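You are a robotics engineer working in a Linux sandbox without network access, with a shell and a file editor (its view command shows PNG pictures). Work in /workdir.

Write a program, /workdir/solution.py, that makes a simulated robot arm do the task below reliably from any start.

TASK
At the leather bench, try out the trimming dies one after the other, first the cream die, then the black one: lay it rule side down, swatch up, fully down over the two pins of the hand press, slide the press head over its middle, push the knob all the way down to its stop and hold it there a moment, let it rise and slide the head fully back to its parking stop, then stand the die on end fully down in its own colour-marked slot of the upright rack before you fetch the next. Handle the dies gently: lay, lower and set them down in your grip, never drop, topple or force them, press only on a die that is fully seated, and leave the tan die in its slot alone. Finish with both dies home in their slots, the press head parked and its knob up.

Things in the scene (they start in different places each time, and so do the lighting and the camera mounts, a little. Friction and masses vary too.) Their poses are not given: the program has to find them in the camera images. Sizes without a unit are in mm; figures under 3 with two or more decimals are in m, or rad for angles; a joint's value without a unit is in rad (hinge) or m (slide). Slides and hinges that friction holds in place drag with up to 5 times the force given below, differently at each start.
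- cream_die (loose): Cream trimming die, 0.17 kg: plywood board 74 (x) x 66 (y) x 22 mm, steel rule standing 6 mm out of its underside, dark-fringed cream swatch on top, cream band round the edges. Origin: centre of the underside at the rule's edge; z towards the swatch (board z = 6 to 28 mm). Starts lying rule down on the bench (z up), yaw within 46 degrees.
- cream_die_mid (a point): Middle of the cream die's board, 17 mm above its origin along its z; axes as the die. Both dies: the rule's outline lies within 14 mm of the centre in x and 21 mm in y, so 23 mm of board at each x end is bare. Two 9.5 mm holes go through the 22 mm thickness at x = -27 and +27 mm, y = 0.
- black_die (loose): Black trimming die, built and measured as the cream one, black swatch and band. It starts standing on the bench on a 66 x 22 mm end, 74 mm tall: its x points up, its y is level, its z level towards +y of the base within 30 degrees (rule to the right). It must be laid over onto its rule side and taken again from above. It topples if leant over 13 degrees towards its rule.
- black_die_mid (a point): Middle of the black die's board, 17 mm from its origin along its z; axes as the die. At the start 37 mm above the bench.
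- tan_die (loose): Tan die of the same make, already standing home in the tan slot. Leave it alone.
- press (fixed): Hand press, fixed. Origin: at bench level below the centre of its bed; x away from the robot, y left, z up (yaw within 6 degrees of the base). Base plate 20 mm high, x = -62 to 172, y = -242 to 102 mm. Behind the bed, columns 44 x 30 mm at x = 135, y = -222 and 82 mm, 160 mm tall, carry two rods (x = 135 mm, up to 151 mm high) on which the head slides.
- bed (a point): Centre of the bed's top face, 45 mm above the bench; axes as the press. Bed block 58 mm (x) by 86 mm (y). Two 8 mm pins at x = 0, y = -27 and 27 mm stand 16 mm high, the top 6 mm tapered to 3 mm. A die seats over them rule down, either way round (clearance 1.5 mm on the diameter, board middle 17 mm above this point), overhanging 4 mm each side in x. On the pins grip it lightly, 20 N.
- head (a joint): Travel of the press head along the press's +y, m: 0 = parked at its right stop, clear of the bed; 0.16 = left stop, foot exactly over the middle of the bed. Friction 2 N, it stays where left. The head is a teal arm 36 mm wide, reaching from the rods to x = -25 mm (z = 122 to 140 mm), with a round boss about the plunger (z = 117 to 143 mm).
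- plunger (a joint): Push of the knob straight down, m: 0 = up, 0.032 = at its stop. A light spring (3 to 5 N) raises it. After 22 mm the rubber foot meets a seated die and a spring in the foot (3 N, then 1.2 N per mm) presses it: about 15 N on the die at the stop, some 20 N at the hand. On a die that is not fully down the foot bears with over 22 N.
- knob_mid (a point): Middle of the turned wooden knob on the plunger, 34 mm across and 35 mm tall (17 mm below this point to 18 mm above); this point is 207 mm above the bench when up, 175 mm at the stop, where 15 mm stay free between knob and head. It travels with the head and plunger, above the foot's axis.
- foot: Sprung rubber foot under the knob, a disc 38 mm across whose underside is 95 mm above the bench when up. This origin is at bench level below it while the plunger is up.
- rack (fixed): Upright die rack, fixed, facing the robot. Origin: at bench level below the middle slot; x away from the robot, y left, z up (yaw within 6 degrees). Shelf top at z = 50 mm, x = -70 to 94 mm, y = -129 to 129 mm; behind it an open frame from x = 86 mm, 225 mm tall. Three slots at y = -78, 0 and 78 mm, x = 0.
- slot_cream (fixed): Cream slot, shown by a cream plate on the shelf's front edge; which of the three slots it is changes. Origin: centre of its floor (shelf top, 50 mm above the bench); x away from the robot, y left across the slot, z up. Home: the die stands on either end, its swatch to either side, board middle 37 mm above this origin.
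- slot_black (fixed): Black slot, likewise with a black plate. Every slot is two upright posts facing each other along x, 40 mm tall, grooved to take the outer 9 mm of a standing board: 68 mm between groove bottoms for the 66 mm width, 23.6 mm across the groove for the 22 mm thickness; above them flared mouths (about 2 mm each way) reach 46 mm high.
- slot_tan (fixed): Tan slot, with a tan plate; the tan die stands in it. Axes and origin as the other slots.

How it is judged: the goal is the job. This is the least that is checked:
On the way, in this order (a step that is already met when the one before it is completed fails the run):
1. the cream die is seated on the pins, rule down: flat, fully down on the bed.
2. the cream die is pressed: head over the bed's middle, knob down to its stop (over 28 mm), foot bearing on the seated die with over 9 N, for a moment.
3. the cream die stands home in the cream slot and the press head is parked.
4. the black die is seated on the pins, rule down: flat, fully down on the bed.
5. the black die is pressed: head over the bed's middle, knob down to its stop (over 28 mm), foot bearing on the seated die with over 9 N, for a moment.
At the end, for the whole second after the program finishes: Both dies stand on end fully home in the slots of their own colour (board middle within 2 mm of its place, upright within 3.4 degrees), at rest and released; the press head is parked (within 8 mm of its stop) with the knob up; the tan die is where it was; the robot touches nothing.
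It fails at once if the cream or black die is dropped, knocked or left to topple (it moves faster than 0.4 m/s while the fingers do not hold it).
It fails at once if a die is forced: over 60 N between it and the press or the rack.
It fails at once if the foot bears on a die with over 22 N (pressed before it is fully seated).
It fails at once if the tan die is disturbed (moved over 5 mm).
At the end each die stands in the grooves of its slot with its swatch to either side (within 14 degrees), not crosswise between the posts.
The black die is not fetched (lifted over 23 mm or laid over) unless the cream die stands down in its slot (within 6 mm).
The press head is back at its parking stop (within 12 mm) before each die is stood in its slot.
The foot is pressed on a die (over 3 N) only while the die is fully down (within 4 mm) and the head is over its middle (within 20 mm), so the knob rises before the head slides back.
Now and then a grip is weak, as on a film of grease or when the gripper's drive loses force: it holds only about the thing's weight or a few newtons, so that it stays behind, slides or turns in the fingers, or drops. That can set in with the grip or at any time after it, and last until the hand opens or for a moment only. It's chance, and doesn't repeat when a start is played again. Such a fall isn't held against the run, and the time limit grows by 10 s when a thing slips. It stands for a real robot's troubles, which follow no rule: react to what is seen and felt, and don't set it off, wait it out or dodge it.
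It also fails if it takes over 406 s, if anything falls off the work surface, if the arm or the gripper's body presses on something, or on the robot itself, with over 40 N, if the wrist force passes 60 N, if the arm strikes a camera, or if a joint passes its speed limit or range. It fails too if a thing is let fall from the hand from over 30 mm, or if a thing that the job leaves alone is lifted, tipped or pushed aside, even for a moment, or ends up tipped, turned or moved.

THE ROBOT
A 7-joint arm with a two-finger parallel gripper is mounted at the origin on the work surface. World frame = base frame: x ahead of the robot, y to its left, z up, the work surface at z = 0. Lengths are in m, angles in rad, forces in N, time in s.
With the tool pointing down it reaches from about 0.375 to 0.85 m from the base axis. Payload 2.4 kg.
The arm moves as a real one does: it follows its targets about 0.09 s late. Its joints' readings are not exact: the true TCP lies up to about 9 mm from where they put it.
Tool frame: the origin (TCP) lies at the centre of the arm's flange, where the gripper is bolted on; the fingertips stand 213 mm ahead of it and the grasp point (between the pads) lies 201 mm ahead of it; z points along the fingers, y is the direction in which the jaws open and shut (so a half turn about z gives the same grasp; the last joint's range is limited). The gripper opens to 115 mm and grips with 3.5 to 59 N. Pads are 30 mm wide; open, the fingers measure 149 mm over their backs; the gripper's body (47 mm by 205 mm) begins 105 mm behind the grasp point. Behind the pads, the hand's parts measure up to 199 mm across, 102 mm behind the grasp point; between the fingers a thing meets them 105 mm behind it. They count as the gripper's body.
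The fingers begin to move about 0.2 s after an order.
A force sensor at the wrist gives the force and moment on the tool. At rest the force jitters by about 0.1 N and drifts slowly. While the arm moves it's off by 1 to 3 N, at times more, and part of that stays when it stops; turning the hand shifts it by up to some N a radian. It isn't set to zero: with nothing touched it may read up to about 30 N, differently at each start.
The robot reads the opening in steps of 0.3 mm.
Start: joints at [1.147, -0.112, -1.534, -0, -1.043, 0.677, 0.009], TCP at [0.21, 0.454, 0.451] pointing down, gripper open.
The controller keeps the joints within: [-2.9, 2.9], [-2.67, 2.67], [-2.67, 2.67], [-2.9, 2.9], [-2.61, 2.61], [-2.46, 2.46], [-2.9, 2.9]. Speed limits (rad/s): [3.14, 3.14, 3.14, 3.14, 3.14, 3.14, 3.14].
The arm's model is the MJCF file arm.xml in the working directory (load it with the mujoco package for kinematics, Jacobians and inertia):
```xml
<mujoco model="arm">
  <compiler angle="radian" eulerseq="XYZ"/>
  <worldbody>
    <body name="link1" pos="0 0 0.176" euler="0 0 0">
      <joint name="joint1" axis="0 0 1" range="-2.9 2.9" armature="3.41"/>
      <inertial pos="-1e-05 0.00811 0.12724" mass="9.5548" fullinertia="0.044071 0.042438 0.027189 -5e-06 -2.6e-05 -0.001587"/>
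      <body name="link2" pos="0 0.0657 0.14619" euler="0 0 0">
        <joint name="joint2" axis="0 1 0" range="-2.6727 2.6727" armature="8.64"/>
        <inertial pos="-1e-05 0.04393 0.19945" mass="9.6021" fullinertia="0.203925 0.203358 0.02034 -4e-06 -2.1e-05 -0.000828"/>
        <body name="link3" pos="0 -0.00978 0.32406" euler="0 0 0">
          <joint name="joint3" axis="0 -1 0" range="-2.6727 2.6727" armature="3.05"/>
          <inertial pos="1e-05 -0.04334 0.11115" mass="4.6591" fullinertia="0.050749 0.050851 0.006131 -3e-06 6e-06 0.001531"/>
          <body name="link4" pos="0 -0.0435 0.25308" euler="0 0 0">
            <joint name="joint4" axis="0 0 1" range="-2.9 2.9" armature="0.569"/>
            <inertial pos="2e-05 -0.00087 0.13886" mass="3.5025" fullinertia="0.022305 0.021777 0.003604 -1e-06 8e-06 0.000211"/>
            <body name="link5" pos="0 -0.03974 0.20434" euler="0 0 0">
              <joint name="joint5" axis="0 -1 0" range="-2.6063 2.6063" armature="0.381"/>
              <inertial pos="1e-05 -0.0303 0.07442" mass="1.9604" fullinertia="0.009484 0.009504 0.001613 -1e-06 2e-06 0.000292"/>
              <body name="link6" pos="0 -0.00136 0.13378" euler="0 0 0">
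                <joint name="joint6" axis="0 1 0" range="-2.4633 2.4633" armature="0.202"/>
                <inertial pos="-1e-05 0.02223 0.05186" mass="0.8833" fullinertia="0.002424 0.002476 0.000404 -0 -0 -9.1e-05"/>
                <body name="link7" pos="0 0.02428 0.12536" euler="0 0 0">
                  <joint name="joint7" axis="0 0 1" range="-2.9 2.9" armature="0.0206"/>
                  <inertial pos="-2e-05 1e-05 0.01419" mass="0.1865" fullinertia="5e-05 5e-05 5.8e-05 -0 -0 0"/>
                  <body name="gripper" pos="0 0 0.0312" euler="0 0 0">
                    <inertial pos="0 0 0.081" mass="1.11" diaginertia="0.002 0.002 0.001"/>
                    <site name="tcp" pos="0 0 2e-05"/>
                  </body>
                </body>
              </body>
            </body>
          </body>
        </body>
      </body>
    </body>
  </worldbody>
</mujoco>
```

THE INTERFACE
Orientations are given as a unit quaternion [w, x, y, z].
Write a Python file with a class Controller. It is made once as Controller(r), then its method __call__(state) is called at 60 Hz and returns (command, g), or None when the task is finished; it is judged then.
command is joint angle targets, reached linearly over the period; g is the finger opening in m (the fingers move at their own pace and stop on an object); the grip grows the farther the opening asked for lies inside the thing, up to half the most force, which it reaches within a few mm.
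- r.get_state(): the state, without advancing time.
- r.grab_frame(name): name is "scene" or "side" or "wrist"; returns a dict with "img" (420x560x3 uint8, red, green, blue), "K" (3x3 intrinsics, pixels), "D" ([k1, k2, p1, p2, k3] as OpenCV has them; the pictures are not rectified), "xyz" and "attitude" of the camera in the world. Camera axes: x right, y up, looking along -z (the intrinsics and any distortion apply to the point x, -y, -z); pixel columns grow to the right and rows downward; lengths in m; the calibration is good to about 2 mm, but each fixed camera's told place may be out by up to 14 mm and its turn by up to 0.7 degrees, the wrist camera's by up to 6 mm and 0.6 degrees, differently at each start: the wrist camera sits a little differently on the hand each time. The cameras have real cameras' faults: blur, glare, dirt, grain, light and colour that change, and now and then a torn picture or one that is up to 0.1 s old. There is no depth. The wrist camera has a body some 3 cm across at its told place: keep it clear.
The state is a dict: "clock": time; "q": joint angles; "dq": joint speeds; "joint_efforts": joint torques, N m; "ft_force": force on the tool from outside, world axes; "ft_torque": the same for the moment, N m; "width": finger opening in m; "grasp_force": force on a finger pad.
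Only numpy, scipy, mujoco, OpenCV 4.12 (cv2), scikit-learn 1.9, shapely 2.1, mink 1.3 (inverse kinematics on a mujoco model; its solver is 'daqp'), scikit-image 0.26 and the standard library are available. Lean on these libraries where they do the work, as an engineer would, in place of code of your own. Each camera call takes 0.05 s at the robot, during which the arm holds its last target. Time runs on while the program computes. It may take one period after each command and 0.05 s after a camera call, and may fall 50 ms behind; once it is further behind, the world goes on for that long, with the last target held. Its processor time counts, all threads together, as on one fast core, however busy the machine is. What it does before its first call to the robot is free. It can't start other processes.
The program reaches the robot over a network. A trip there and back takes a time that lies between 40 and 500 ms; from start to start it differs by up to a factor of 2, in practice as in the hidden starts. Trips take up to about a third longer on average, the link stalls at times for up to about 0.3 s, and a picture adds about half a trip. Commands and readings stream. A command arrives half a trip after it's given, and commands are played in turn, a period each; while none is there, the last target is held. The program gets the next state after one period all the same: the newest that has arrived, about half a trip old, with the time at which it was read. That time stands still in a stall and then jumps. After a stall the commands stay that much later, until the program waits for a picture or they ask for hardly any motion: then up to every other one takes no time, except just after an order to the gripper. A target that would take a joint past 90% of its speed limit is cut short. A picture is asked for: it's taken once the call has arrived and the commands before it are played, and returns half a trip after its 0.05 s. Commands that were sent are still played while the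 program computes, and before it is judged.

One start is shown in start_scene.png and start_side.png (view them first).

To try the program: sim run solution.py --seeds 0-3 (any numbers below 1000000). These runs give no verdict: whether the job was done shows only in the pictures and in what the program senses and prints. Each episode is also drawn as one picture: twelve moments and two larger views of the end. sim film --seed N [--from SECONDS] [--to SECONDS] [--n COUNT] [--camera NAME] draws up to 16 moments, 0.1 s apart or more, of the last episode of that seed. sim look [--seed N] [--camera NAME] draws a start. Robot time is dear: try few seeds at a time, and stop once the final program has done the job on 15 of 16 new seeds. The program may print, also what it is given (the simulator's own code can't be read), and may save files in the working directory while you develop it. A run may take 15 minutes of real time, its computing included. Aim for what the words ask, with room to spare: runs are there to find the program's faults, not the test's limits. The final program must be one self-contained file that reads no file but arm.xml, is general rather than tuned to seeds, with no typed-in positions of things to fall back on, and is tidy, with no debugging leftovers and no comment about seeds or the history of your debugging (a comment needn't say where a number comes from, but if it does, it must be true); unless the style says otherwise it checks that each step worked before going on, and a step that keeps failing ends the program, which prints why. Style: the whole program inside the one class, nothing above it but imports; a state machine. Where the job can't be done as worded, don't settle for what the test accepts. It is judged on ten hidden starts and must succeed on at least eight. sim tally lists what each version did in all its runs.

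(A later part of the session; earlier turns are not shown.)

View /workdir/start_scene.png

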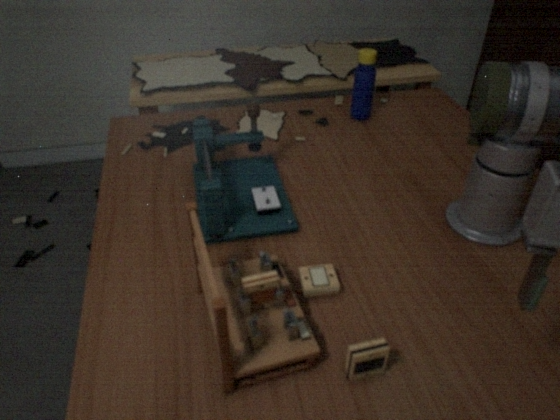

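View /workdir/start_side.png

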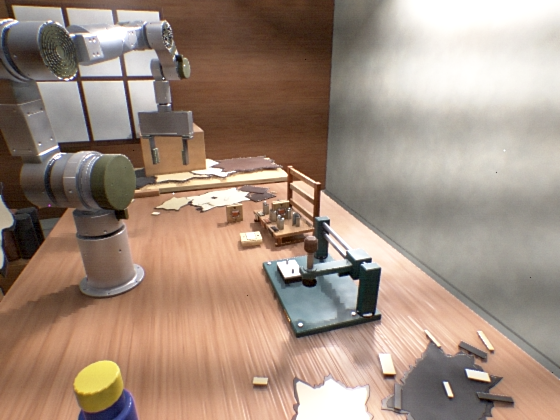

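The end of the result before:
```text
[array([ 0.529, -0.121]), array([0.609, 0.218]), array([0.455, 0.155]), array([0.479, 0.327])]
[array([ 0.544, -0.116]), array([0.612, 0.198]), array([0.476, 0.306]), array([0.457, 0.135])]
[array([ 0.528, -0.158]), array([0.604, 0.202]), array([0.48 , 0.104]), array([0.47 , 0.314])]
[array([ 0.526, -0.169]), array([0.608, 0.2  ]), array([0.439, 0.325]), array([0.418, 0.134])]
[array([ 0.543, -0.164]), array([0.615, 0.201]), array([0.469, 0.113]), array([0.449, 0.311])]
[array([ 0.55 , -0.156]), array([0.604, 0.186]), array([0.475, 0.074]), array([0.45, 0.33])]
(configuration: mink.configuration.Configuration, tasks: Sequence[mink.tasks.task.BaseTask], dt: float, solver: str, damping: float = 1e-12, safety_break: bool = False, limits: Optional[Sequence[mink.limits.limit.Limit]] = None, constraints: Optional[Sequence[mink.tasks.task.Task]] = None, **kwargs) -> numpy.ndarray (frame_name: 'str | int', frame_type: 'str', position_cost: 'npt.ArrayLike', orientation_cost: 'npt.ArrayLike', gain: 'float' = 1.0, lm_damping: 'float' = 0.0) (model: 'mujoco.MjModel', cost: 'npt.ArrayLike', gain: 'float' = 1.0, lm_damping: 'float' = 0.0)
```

```bash
cd /workdir; mkdir -p dev/d1; cat > dev/explore.py <<'E'
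import numpy as np, pickle, time, os, mujoco, mink
from scipy.spatial.transform import Rotation as Ro
class Controller:
    def __init__(s,r):
        s.r=r; s.m=mujoco.MjModel.from_xml_path('arm.xml'); s.cfg=mink.Configuration(s.m)
        s.task=mink.FrameTask('tcp','site',1.0,0.5); s.post=mink.PostureTask(s.m,np.array([0,1,1,1,1,1,0])*2e-3,gain=0.05)
        s.post.set_target(np.array([0,0.1,-1.4,0,-1.0,0.65,0])); s.lim=[mink.ConfigurationLimit(s.m)]
        s.g=0.115; s.gen=s.run(); s.fr=[]; s.log=[]
    def rot(s,yaw,tilt): return Ro.from_euler('ZY',[yaw,np.pi+tilt]).as_matrix()
    def ik(s,x):
        R=s.rot(x[3],x[4]); s.task.set_target(mink.SE3.from_rotation_and_translation(mink.SO3.from_matrix(R),x[:3]-R[:,2]*0.201))
        for i in range(2): s.cfg.integrate_inplace(mink.solve_ik(s.cfg,[s.task,s.post],1,'daqp',1e-8,limits=s.lim),1)
        s.q=s.cfg.q.copy()
    def move(s,*x):
        x=np.array(x,float); x[3:]=np.radians(x[3:]); d=x-s.x; x0=s.x
        T=max(np.linalg.norm(d[:3])/0.2,abs(d[3:]).max()/1.0,0.6); n=int(T*60)
        for i in range(1,n+1):
            u=i/n; s.x=x0+d*(u**3*(10-15*u+6*u*u)); s.ik(s.x); yield
    def wait(s,t):
        for i in range(int(t*60)): yield
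    def snap(s,tag):
        yield from s.wait(0.5)
        f=s.r.grab_frame('wrist'); st=s.r.get_state(); f.update(st=st,tag=tag,qc=s.q.copy(),x=s.x.copy()); s.fr.append(f)
        print(tag,round(st['clock'],2),np.round(s.q,2),np.round((st['q']-s.q)*1e3,1),np.round(st['ft_force'],1),st['width'])
    def run(s):
        s.q=s.st['q'].copy(); s.cfg.update(s.q); T=s.cfg.get_transform_frame_to_world('tcp','site').as_matrix()
        s.x=np.r_[T[:3,3]+T[:3,2]*0.201,np.arctan2(-T[0,1],T[1,1]),0]
        yield from s.snap('start')
        for x in [(.5,.3,.25,0,0),(.5,.15,.25,0,0),(.5,-.1,.25,0,0),(.535,-.14,.25,0,0),(.535,-.14,.12,0,0),(.535,-.14,.12,90,0),(.535,-.14,.12,-90,0),(.535,-.14,.15,-90,35),(.535,-.14,.27,0,0),(.535,-.3,.27,0,0),(.535,0,.27,0,0),
            (.6,.12,.17,0,0),(.6,.2,.17,0,0),(.6,.28,.17,0,0),(.46,.32,.13,0,0),(.46,.32,.13,90,0),(.46,.32,.13,-90,0),(.46,.32,.13,-90,40),(.46,.12,.13,-90,0),(.46,.12,.13,-90,-40),(.46,.12,.13,0,0),(.46,.12,.13,90,0)]:
            yield from s.move(*x); yield from s.snap(x)
        for g in (.066,.022,0):
            s.g=g; yield from s.wait(1.2); yield from s.snap(g)
        k=len(os.listdir('/workdir/dev/d1'))
        pickle.dump((s.fr,s.log),open('/workdir/dev/d1/%d.pkl'%k,'wb'))
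    def __call__(s,st):
        s.st=st
        try: next(s.gen)
        except StopIteration: return None
        s.log.append((st,s.q.copy(),s.g))
        return s.q,s.g
E
time sim run dev/explore.py --seeds 0
```

```text
seed 0: ran (55.91 s, 0.08 s of it while the program computed)
  peaks (forces smoothed over 0.04 s; joint_speed as a share of its limit): {'wrist_N': 6.98, 'joint_speed': 0.9}
  printed:
    start 0.83 [ 1.15 -0.11 -1.53  0.   -1.05  0.68  0.01] [ 0.1  1.4  0.3  0.   0.1 -0.  -0. ] [  3.2   6.7 -11. ] 0.11493099999999999
    (0.5, 0.3, 0.25, 0, 0) 3.43 [ 0.55  0.13 -1.3  -0.   -1.    0.72  0.55] [ 0.5 -0.3 -0.2 -0.5 -0.1 -0.2  0. ] [  5.2   5.2 -11.2] 0.11493099999999999
    (0.5, 0.15, 0.25, 0, 0) 5.07 [ 0.3  -0.04 -1.46  0.   -1.07  0.65  0.3 ] [-1.3  0.6  0.2  0.2  0.2  0.2  0. ] [  4.9   5.  -11.2] 0.11493099999999999
    (0.5, -0.1, 0.25, 0, 0) 7.27 [-0.19 -0.07 -1.49  0.   -1.08  0.64 -0.19] [ 0.3 -0.  -0.1  0.2 -0.1 -0.1 -0.1] [  4.6   5.5 -11.3] 0.11493099999999999
    (0.535, -0.14, 0.25, 0, 0) 8.75 [-0.25  0.05 -1.38 -0.   -1.03  0.68 -0.25] [-0.6  1.9  0.3  0.2 -0.2  0.4 -0.1] [  5.    5.2 -11.3] 0.11493099999999999
    (0.535, -0.14, 0.12, 0, 0) 10.31 [-0.25  0.1  -1.58  0.   -0.95  0.51 -0.25] [-0.6 -0.3  0.7  0.2  0.8  0.3 -0.1] [  5.    4.9 -11.2] 0.11493099999999999
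    (0.535, -0.14, 0.12, 90, 0) 12.75 [-0.25  0.1  -1.58  0.   -0.95  0.51 -1.82] [ 0.   0.1  0.   0.2  0.3 -0.6 -0. ] [  2.3   6.7 -11. ] 0.11493099999999999
    (0.535, -0.14, 0.12, -90, 0) 16.8 [-0.25  0.1  -1.58  0.   -0.95  0.51  1.32] [-0.   0.1 -0.  -0.2 -0.1 -0.   0. ] [  3.5   2.7 -10.9] 0.11493099999999999
    (0.535, -0.14, 0.15, -90, 35) 18.28 [-0.65  0.39 -1.31  0.49 -1.    0.8   0.94] [ 1.1  0.1 -0.3 -0.8  0.  -0.4  0.1] [  3.5   2.4 -12.6] 0.11493099999999999
    (0.535, -0.14, 0.27, 0, 0) 20.78 [-0.25  0.05 -1.34 -0.   -1.04  0.71 -0.25] [-0.  -1.2  0.2 -0.1 -0.5  0.3 -0.1] [  5.1   5.1 -11.2] 0.11493099999999999
    (0.535, -0.3, 0.27, 0, 0) 22.66 [-0.5   0.21 -1.17 -0.   -0.96  0.79 -0.5 ] [-0.3  0.2  0.2  0.6  0.1 -0.1 -0.1] [  5.    5.2 -11.1] 0.11493099999999999
    (0.535, 0, 0.27, 0, 0) 24.98 [ 0.01 -0.   -1.39 -0.   -1.06  0.69  0.01] [-0.6 -0.5  0.1 -0.6  0.2  0.1  0. ] [  5.1   5.1 -11. ] 0.11493099999999999
    (0.6, 0.12, 0.17, 0, 0) 26.75 [ 0.2   0.23 -1.34 -0.   -0.93  0.64  0.2 ] [-0.4  0.3 -0.3  1.  -0.3 -0.2  0.1] [  5.2   4.7 -11.5] 0.11493099999999999
    (0.6, 0.2, 0.17, 0, 0) 28.25 [ 0.33  0.29 -1.28 -0.   -0.91  0.67  0.33] [ 1.5  0.8  0.  -1.  -0.3 -0.1  0.1] [  5.    4.8 -11.5] 0.11493099999999999
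    (0.6, 0.28, 0.17, 0, 0) 29.76 [ 0.44  0.37 -1.19 -0.   -0.87  0.71  0.44] [ 0.8  1.1  0.1  1.  -0.3  0.3  0.1] [  4.8   5.8 -11.1] 0.11493099999999999
    (0.46, 0.32, 0.13, 0, 0) 31.42 [ 0.62  0.12 -1.54  0.   -0.95  0.53  0.62] [-1.  -0.9  0.6 -0.6  0.5 -0.2  0. ] [  5.4   5.2 -11. ] 0.11493099999999999
    (0.46, 0.32, 0.13, 90, 0) 33.94 [ 0.62  0.12 -1.54  0.   -0.95  0.53 -0.96] [ 0.   0.   0.  -0.  -0.5 -0.7 -0. ] [  2.4   6.9 -11.2] 0.11493099999999999
    (0.46, 0.32, 0.13, -90, 0) 38.0 [ 0.62  0.12 -1.54  0.   -0.95  0.53  2.19] [ 0.1  0.   0.   0.3 -0.  -0.1  0. ] [  3.7   2.5 -10.9] 0.11493099999999999
    (0.46, 0.32, 0.13, -90, 40) 39.62 [ 0.04 -0.06 -1.92  0.72 -0.98  0.35  1.41] [ 1.7 -0.1 -1.6 -0.2  0.3  0.1  0.1] [  3.9   3.2 -11.9] 0.11493099999999999
    (0.46, 0.12, 0.13, -90, 0) 41.55 [ 0.26 -0.12 -1.77  0.   -1.04  0.45  1.84] [-0.1 -0.  -0.   0.3 -0.6 -0.  -0. ] [  3.5   2.9 -11. ] 0.11493099999999999
    (0.46, 0.12, 0.13, -90, -40) 43.16 [ 0.75  0.3  -1.53 -0.5  -1.07  0.73  2.33] [ 0.3 -0.   1.3  0.3  0.2 -0.1  0. ] [ 3.5  3.2 -9.7] 0.11493099999999999
    (0.46, 0.12, 0.13, 0, 0) 45.56 [ 0.26 -0.12 -1.77  0.   -1.04  0.45  0.26] [ 0.4 -0.7 -0.5 -0.6 -0.6 -0.   0.1] [  4.8   4.9 -11. ] 0.11493099999999999
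    (0.46, 0.12, 0.13, 90, 0) 48.09 [ 0.26 -0.12 -1.77  0.   -1.04  0.45 -1.31] [-0.1  0.  -0.  -0.1  0.2  0.3 -0.1] [  2.6   6.7 -11.2] 0.11493099999999999
    0.066 50.19 [ 0.26 -0.12 -1.77  0.   -1.04  0.45 -1.31] [-0.1  0.  -0.   0.3  0.2  0.3 -0.1] [  2.3   6.6 -10.9] 0.066013
    0.022 52.29 [ 0.26 -0.12 -1.77  0.   -1.04  0.45 -1.31] [-0.1  0.   0.   0.3  0.2  0.3 -0.1] [  2.3   6.6 -11. ] 0.022092
    0 54.4 [ 0.26 -0.12 -1.77  0.   -1.04  0.45 -1.31] [-0.1 -0.  -0.   0.3  0.2  0.3 -0.1] [  2.5   6.6 -11. ] 0.000526
seed 0 drawn, picture: /workdir/pics/film_7_0.png
1 run

real	0m32.109s
user	0m0.030s
sys	0m0.004s
```

```bash
cd /workdir; cat > dev/mont.py <<'E'
import pickle,sys,cv2,numpy as np
fr,log=pickle.load(open(sys.argv[1],'rb'))[:2]
idx=eval(sys.argv[2]); ims=[]
for i in idx:
    im=fr[i]['img'][:345].copy(); cv2.putText(im,'%d %s'%(i,fr[i]['tag']),(3,338),0,0.45,(255,255,0),1); ims.append(im)
while len(ims)%3: ims.append(ims[0]*0)
cv2.imwrite(sys.argv[3],np.vstack([np.hstack(ims[i:i+3]) for i in range(0,len(ims),3)])[...,::-1])
E
python dev/mont.py dev/d1/0.pkl 'range(1,13)' pics/a.png;python dev/mont.py dev/d1/0.pkl 'range(14,26)' pics/b.png
python -c "
import pickle,numpy as np
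fr,log=pickle.load(open('dev/d1/0.pkl','rb'))
q=np.array([l[1] for l in log]);d=abs(np.diff(q,axis=0)).max(1)*60;i=np.argsort(-d)[:5];print(i,d[i])
dq=np.array([l[0]['dq'] for l in log]);print(abs(dq).max(0),abs(dq).argmax(0))
w=np.array([(l[0]['clock'],l[0]['width'],l[2]) for l in log]);print(w[-300::10])
"
```

View /workdir/pics/a.png

View /workdir/pics/b.png

```text
[2110 2111 2109 2112 2108] [3.11259133 3.10702521 3.10311752 3.08645773 3.07892732]
[1.67825006 1.2791906  0.99645019 1.97051251 0.32770794 0.90320048
 2.82676471] [1871 2034 1870 1870 1242  853 2145]
[[4.81500e+01 1.14931e-01 6.60000e-02]
 [4.83583e+01 1.14931e-01 6.60000e-02]
 [4.85250e+01 1.14405e-01 6.60000e-02]
 [4.86583e+01 1.01518e-01 6.60000e-02]
 [4.88333e+01 8.02150e-02 6.60000e-02]
 [4.89917e+01 6.68020e-02 6.60000e-02]
 [4.91833e+01 6.60130e-02 6.60000e-02]
 [4.93500e+01 6.60130e-02 6.60000e-02]
 [4.95250e+01 6.60130e-02 6.60000e-02]
 [4.96750e+01 6.60130e-02 6.60000e-02]
 [5.02667e+01 6.60130e-02 2.20000e-02]
 [5.04000e+01 6.60130e-02 2.20000e-02]
 [5.06000e+01 6.60130e-02 2.20000e-02]
 [5.07333e+01 5.65450e-02 2.20000e-02]
 [5.09333e+01 3.20860e-02 2.20000e-02]
 [5.10833e+01 2.26180e-02 2.20000e-02]
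 [5.12417e+01 2.20920e-02 2.20000e-02]
 [5.13917e+01 2.20920e-02 2.20000e-02]
 [5.15750e+01 2.20920e-02 2.20000e-02]
 [5.17250e+01 2.20920e-02 2.20000e-02]
 [5.23250e+01 2.20920e-02 0.00000e+00]
 [5.24833e+01 2.20920e-02 0.00000e+00]
 [5.26500e+01 2.20920e-02 0.00000e+00]
 [5.28250e+01 1.34130e-02 0.00000e+00]
 [5.29750e+01 1.05200e-03 0.00000e+00]
 [5.31583e+01 5.26000e-04 0.00000e+00]
 [5.33167e+01 5.26000e-04 0.00000e+00]
 [5.35000e+01 5.26000e-04 0.00000e+00]
 [5.36417e+01 5.26000e-04 0.00000e+00]
 [5.38083e+01 5.26000e-04 0.00000e+00]]
```

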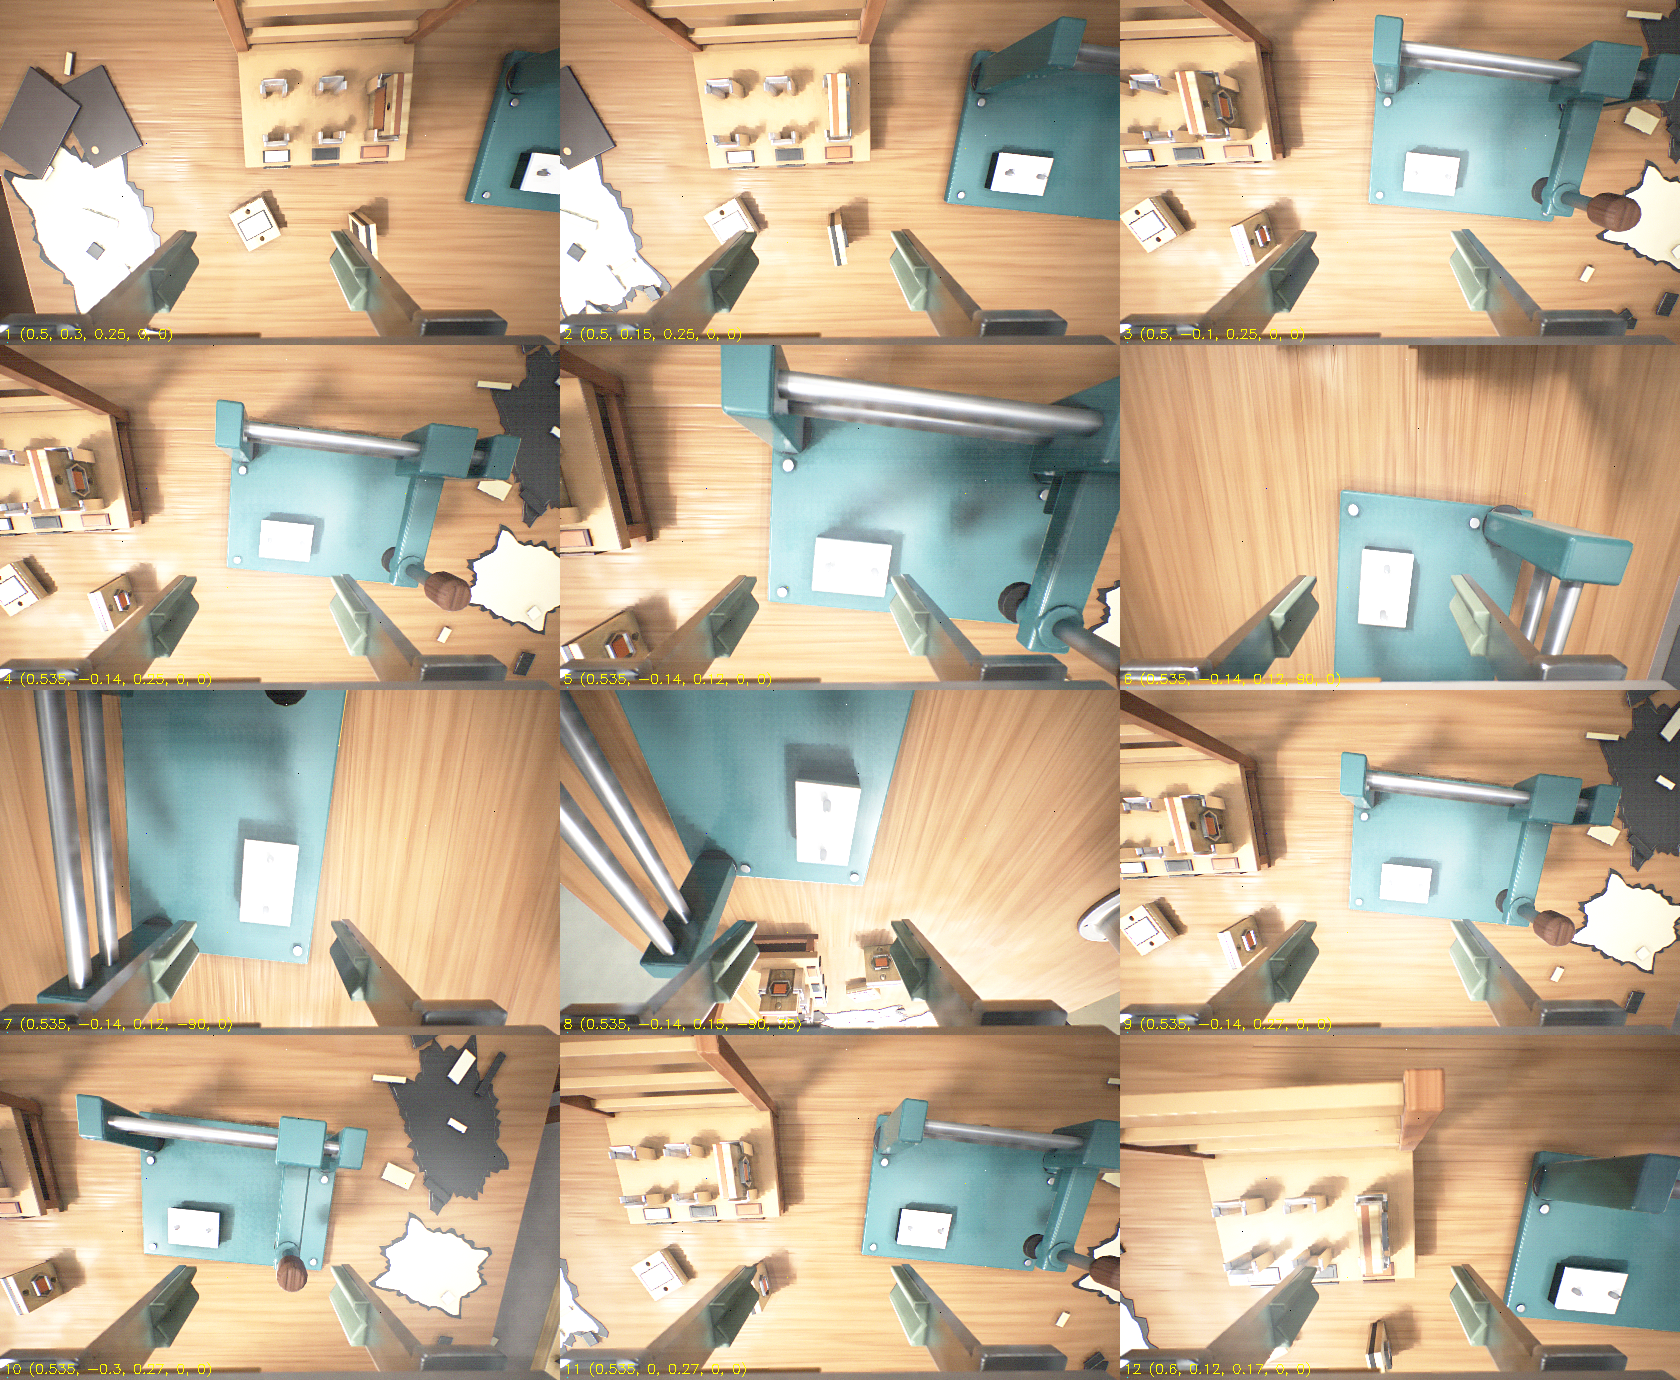

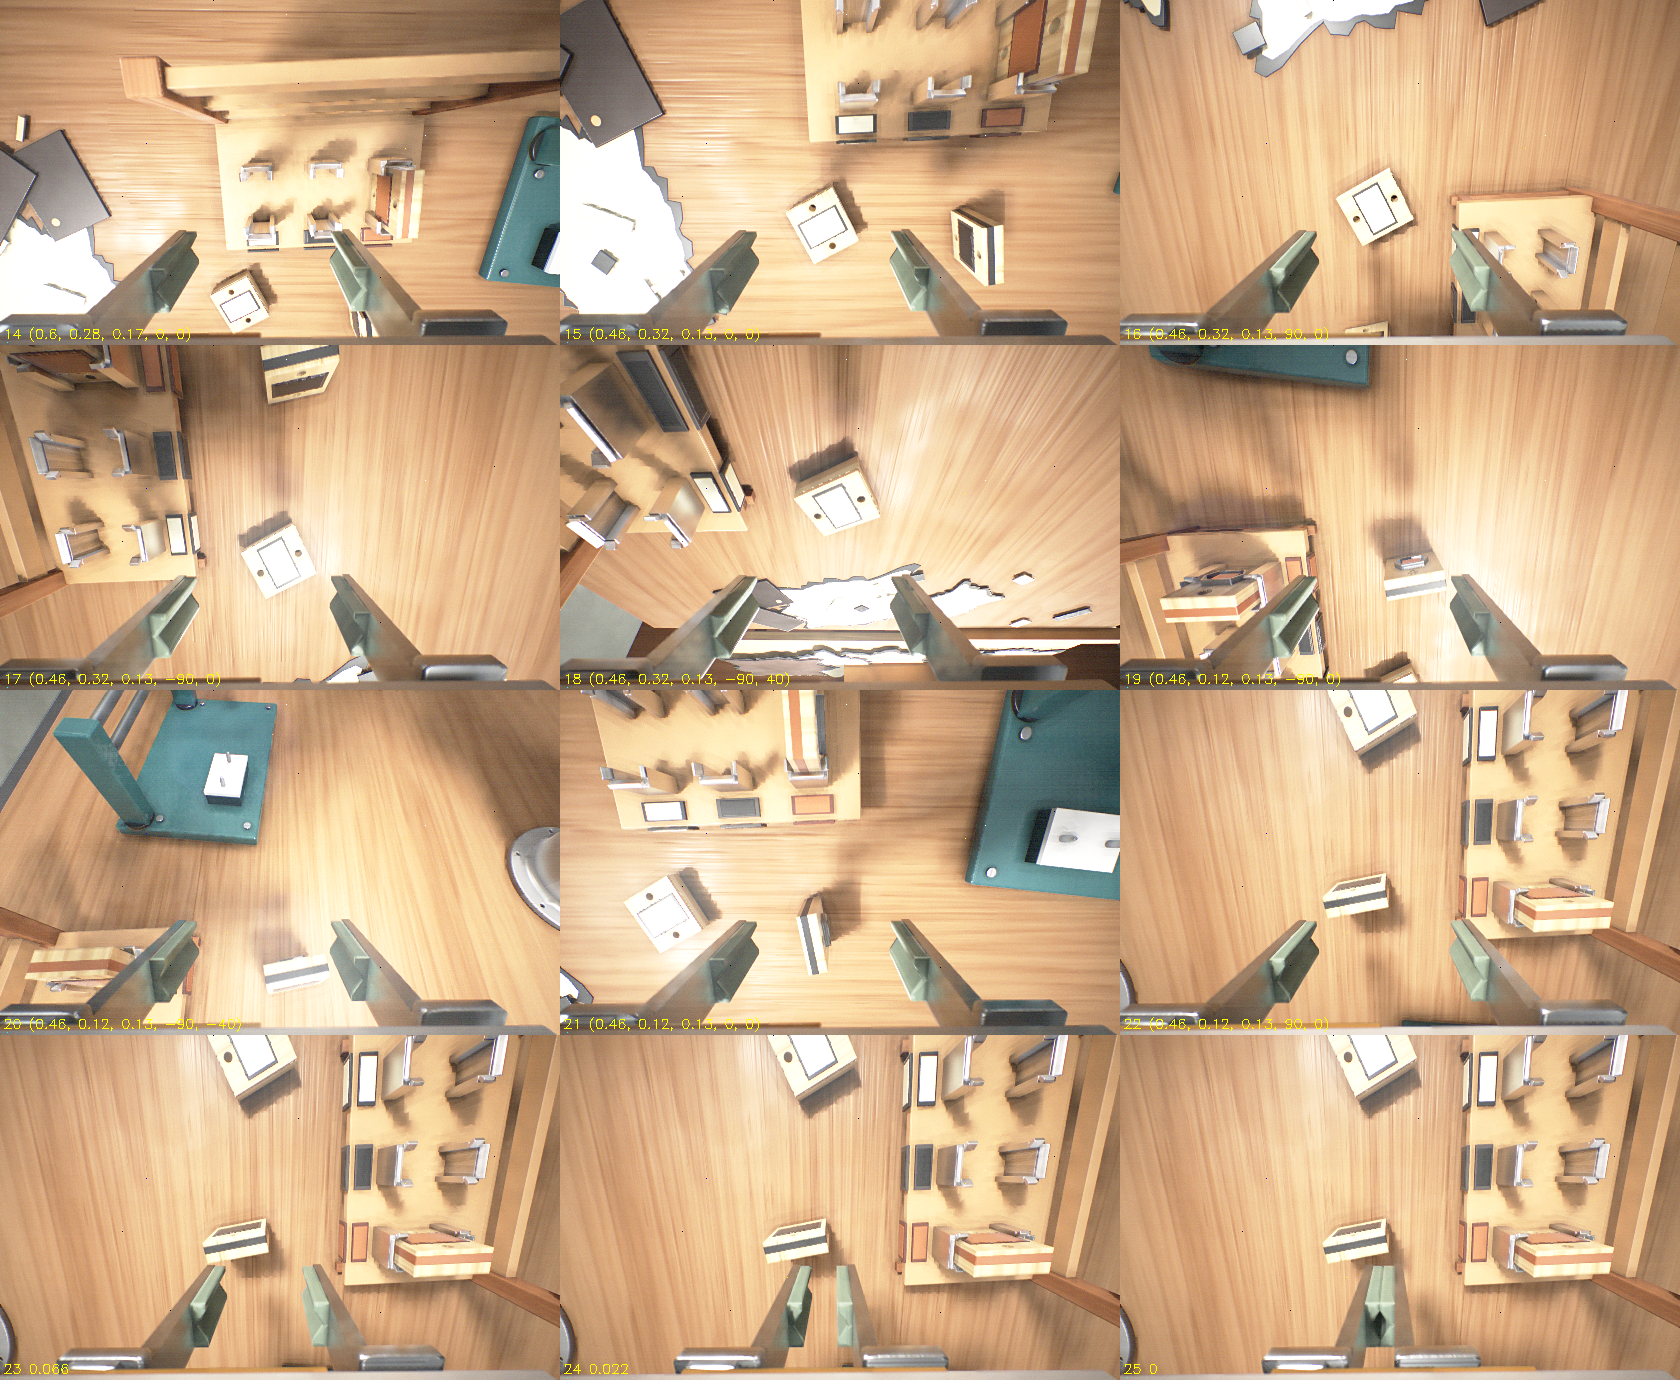

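```bash
cd /workdir; cat > dev/zoom.py <<'E'
import pickle,sys,cv2,numpy as np
fr,log=pickle.load(open(sys.argv[1],'rb'))[:2]
ims=[]
for i,u,v in eval(sys.argv[2]):
    im=cv2.resize(fr[i]['img'][v:v+110,u:u+110],None,fx=5,fy=5,interpolation=cv2.INTER_CUBIC); cv2.putText(im,'%d %d %d'%(i,u,v),(3,15),0,0.5,(0,0,255),1); ims.append(im)
while len(ims)%3: ims.append(ims[0]*0)
cv2.imwrite(sys.argv[3],np.vstack([np.hstack(ims[i:i+3]) for i in range(0,len(ims),3)])[...,::-1])
E
python dev/zoom.py dev/d1/0.pkl '[(15,210,165),(15,365,190),(19,240,170),(15,260,50),(15,400,40),(22,340,140),(22,110,215),(22,310,215),(25,205,220)]' pics/a.png
python dev/zoom.py dev/d1/0.pkl '[(14,225,145),(14,335,145),(17,10,150),(17,100,150),(22,340,0),(22,420,0),(7,215,135),(10,240,165),(3,430,160)]' pics/b.png
```

View /workdir/pics/a.png

View /workdir/pics/b.png

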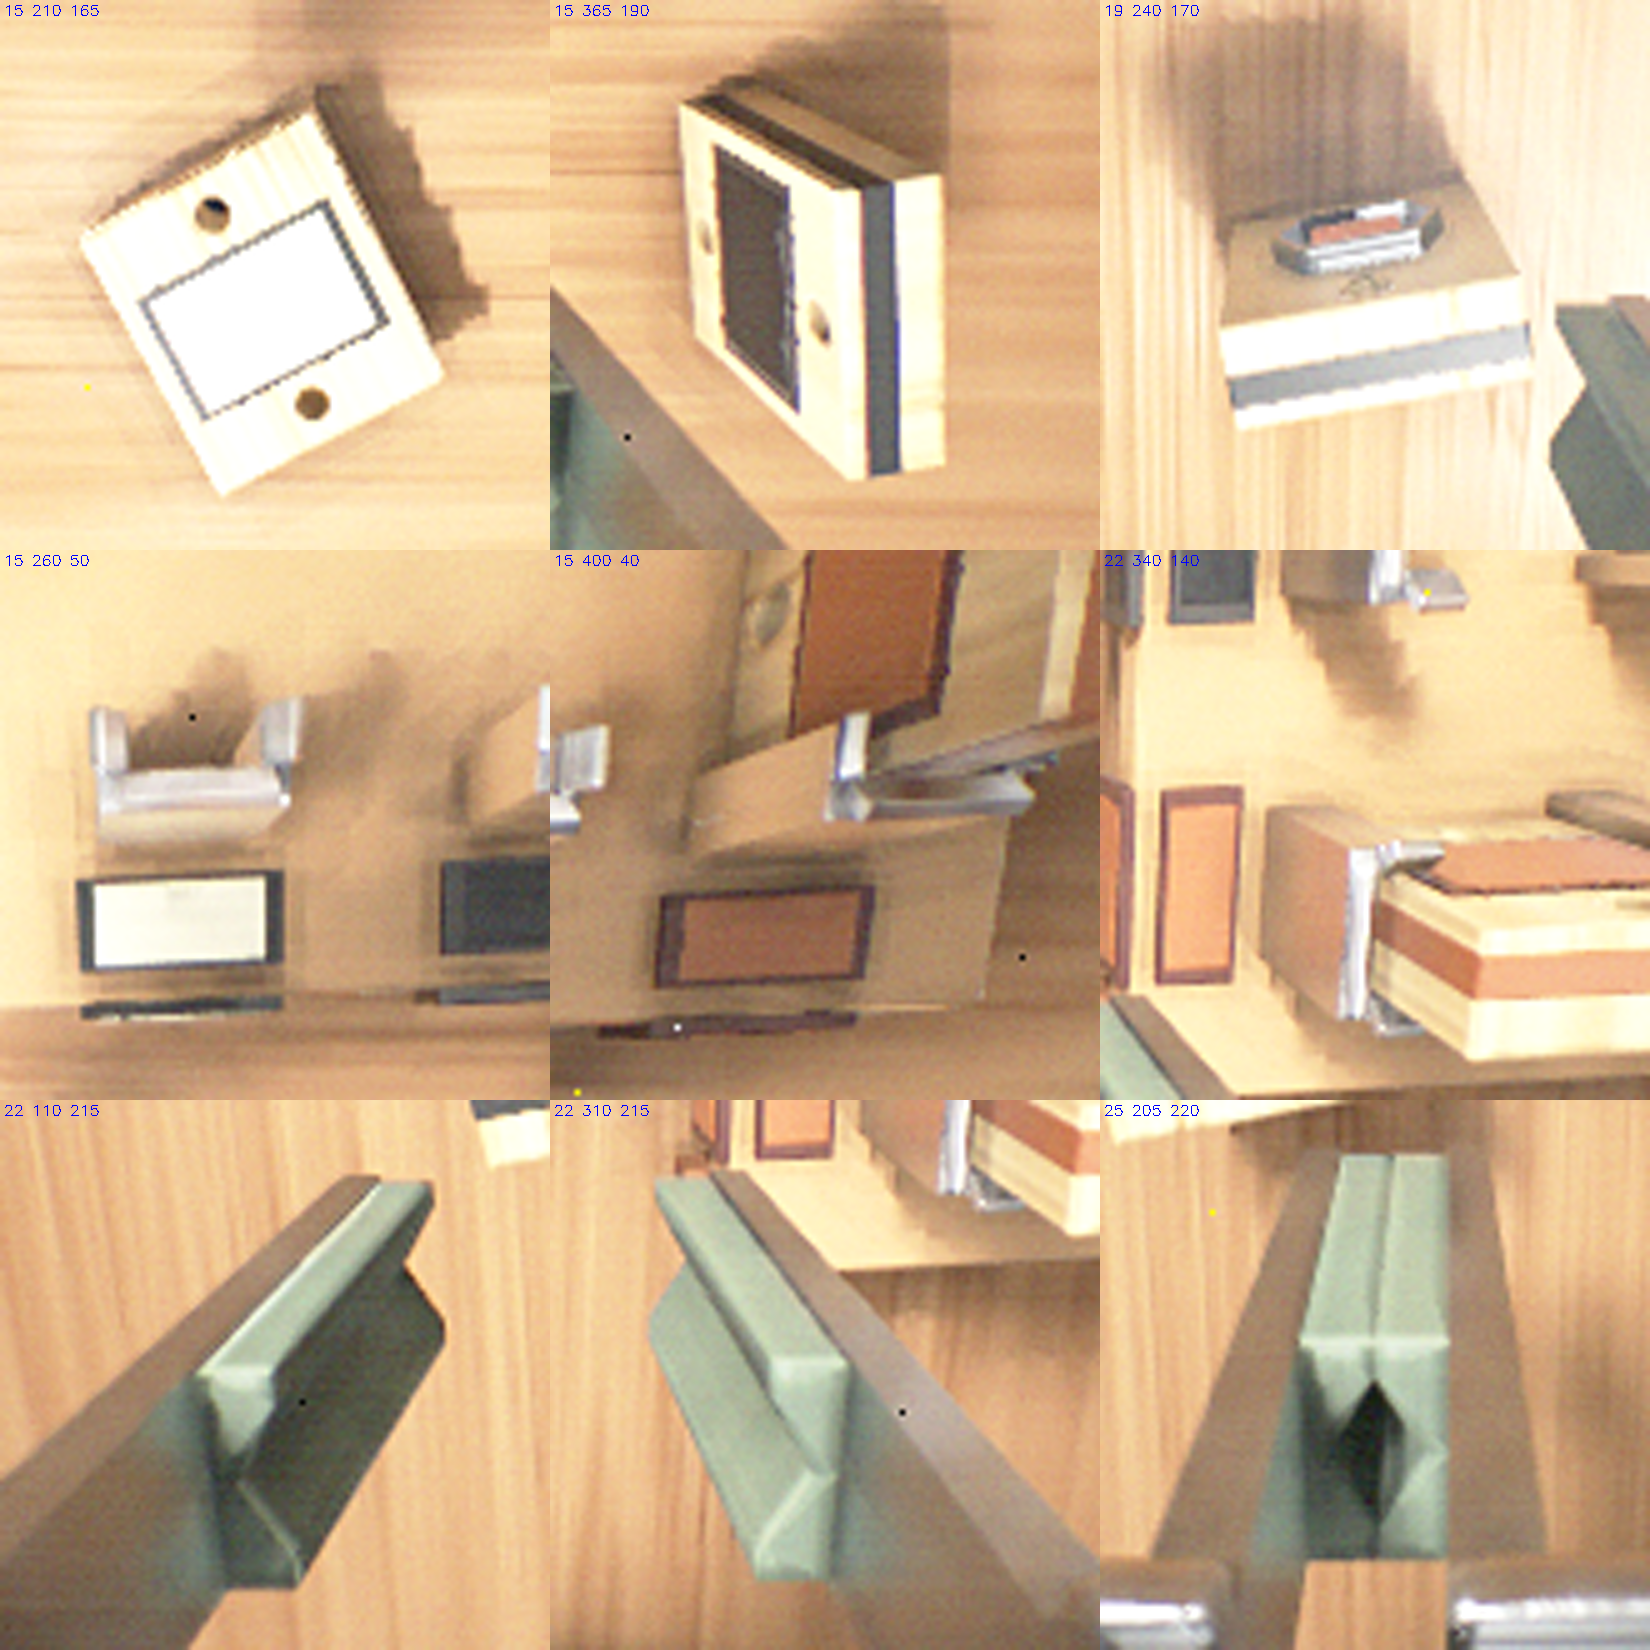

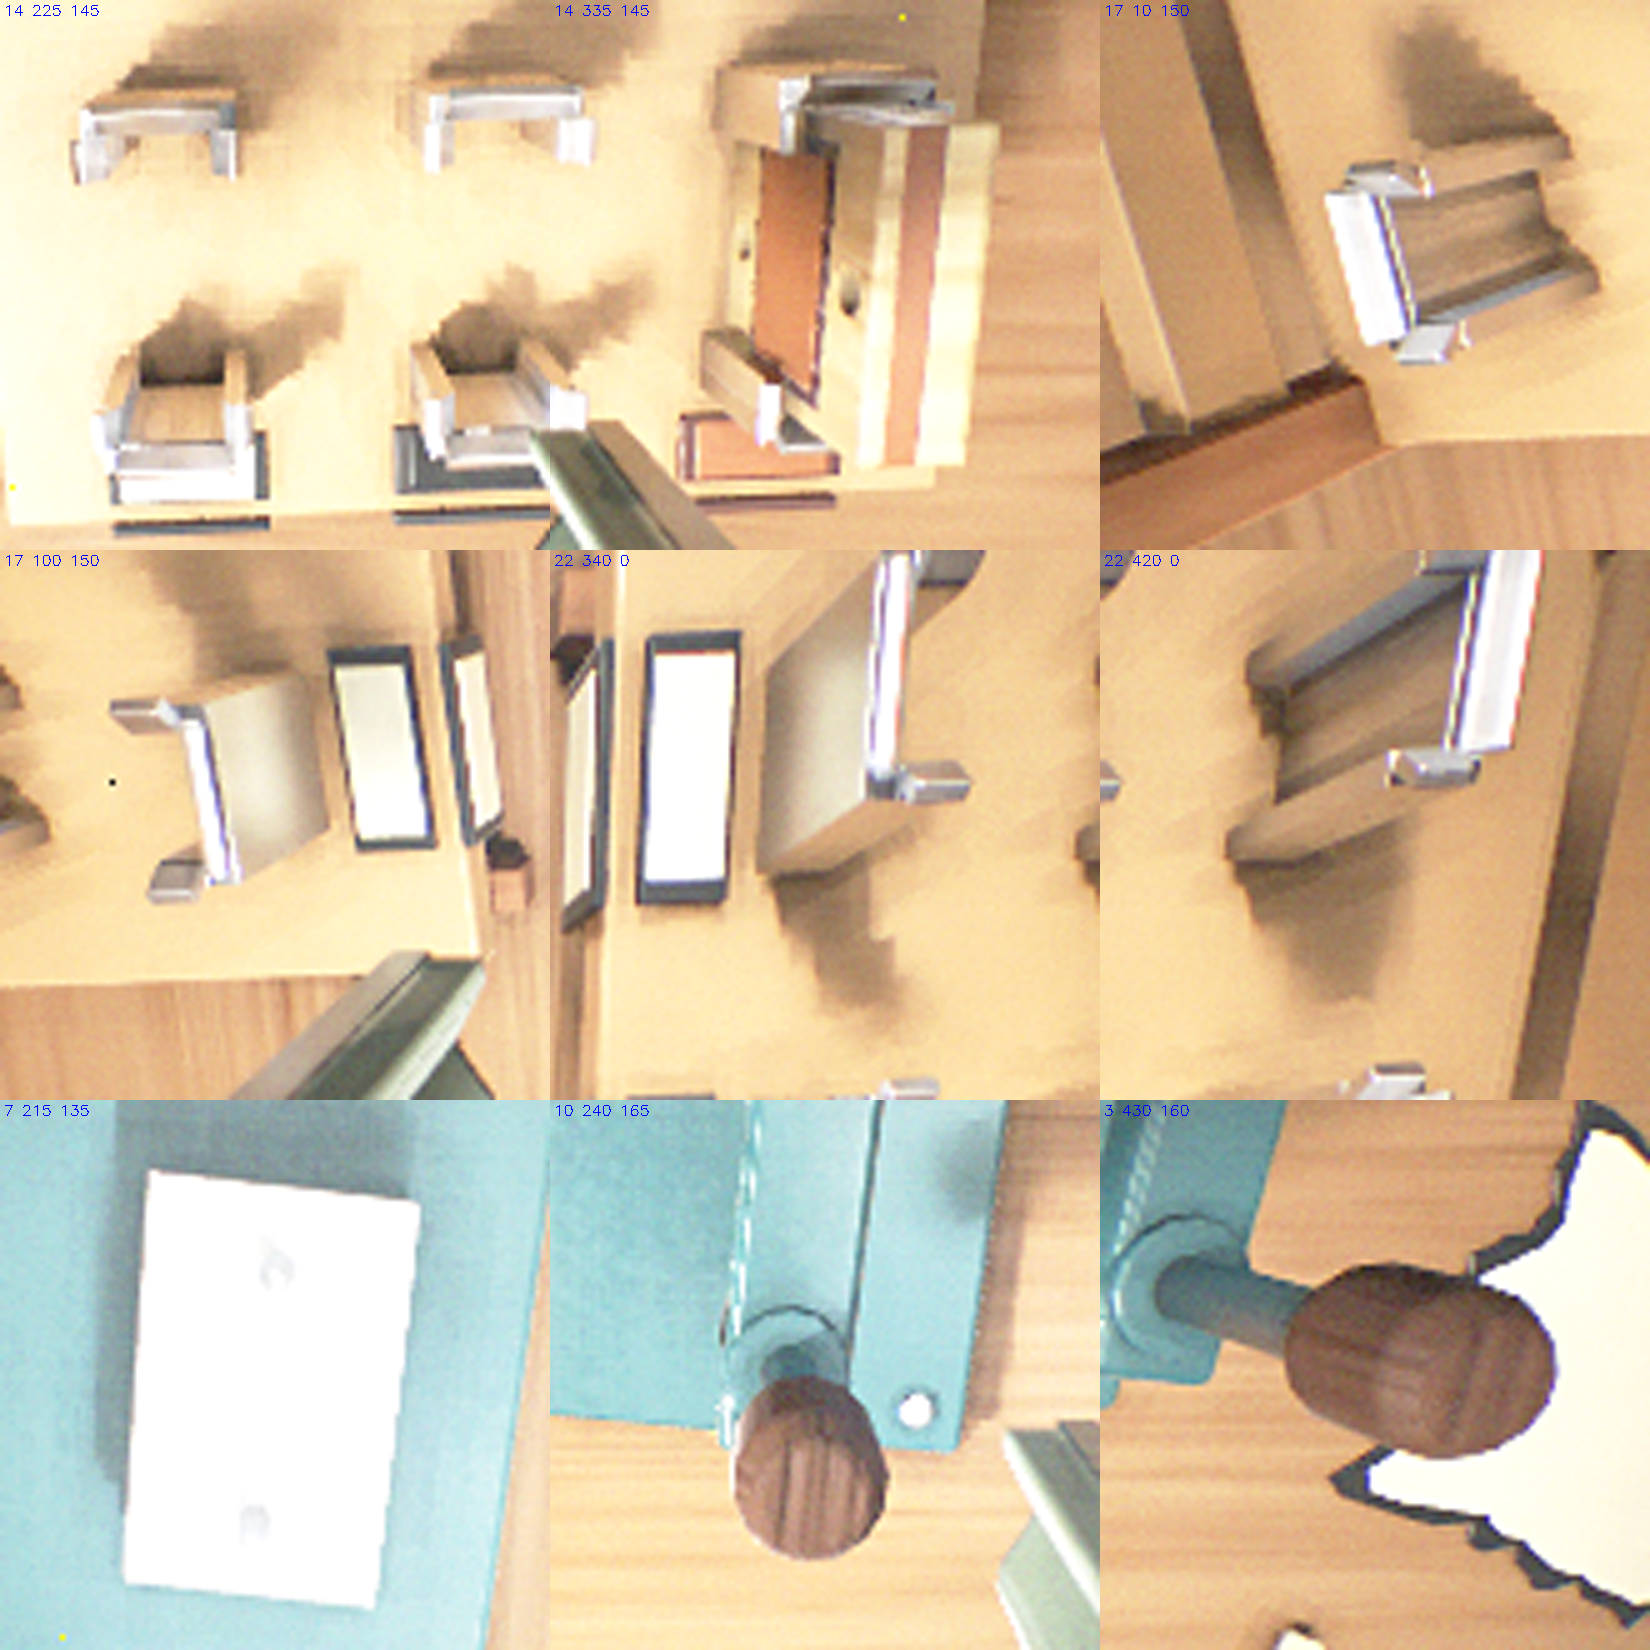

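```bash
cd /workdir; sed -i 's|abs(d\[3:\]).max()/1.0|abs(d[3:]).sum()/1.1|; s|yield from s.wait(0.5)|yield from s.wait(0.35)|; s|^        print(tag.*||; s|(.535,-.14,.25,0,0),||; s|(.535,-.14,.27,0,0),(.535,-.3|(.535,-.14,.27,0,0),(.535,-.3|; s|for g in (.066,.022,0)|for g in (.066,.022)|' dev/explore.py; sed -i "s|'/workdir/dev/d1/%d.pkl'%k|'/workdir/dev/d1/%d_%d.pkl'%(k,time.time_ns()%1000)|" dev/explore.py; time sim run dev/explore.py --seeds 4-6; ls dev/d1
cat > dev/ortho.py <<'E'
import pickle,sys,cv2,numpy as np
from scipy.spatial.transform import Rotation as Ro
fr,log=pickle.load(open(sys.argv[1],'rb'))[:2]
ims=[]
for i,u,v,z in eval(sys.argv[2]):
    f=fr[i];R=Ro.from_quat(f['attitude'],scalar_first=True).as_matrix()@np.diag([1,-1,-1]);K=f['K']
    r=R@np.linalg.solve(K,[u,v,1]);c=f['xyz']+r*(z-f['xyz'][2])/r[2]
    a=(np.arange(550)-275)*.0002;X,Y=np.meshgrid(a,a);P=np.stack([c[0]-Y,c[1]-X,0*X+z],-1);p=(P-f['xyz'])@R@K.T
    im=cv2.remap(f['img'],(p[...,0]/p[...,2]).astype('f4'),(p[...,1]/p[...,2]).astype('f4'),cv2.INTER_CUBIC);print(i,c);ims.append(im)
while len(ims)%3: ims.append(ims[0]*0)
cv2.imwrite(sys.argv[3],np.vstack([np.hstack(ims[i:i+3]) for i in range(0,len(ims),3)])[...,::-1])
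E
python dev/ortho.py dev/d1/0.pkl '[(15,262,222,.028),(21,255,232,.074),(22,237,205,.074),(21,104,100,.05),(21,250,100,.05),(14,258,198,.096)]' pics/a.png
```

View /workdir/pics/a.png

```text
seed 4: ran (48.13 s)
  peaks (forces smoothed over 0.04 s; joint_speed as a share of its limit): {'wrist_N': 4.07, 'joint_speed': 0.74}
seed 5: ran (46.11 s, 0.07 s of it while the program computed)
  peaks (forces smoothed over 0.04 s; joint_speed as a share of its limit): {'wrist_N': 4.23, 'joint_speed': 0.74}
seed 6: ran (46.27 s, 0.05 s of it while the program computed)
  peaks (forces smoothed over 0.04 s; joint_speed as a share of its limit): {'wrist_N': 4.04, 'joint_speed': 0.75}
seed 4 drawn, picture: /workdir/pics/film_10_4.png
seed 5 drawn, picture: /workdir/pics/film_10_5.png
seed 6 drawn, picture: /workdir/pics/film_10_6.png
3 run
0.pkl
1_849.pkl
2_34.pkl
3_926.pkl
15 [0.44832175 0.32487    0.028     ]
21 [0.45067553 0.12982355 0.074     ]
22 [0.43173417 0.13905883 0.074     ]
21 [0.57655005 0.28380804 0.05      ]
21 [0.57651984 0.13403642 0.05      ]
14 [0.62114542 0.28852822 0.096     ]

real	0m35.595s
user	0m0.029s
sys	0m0.008s
```

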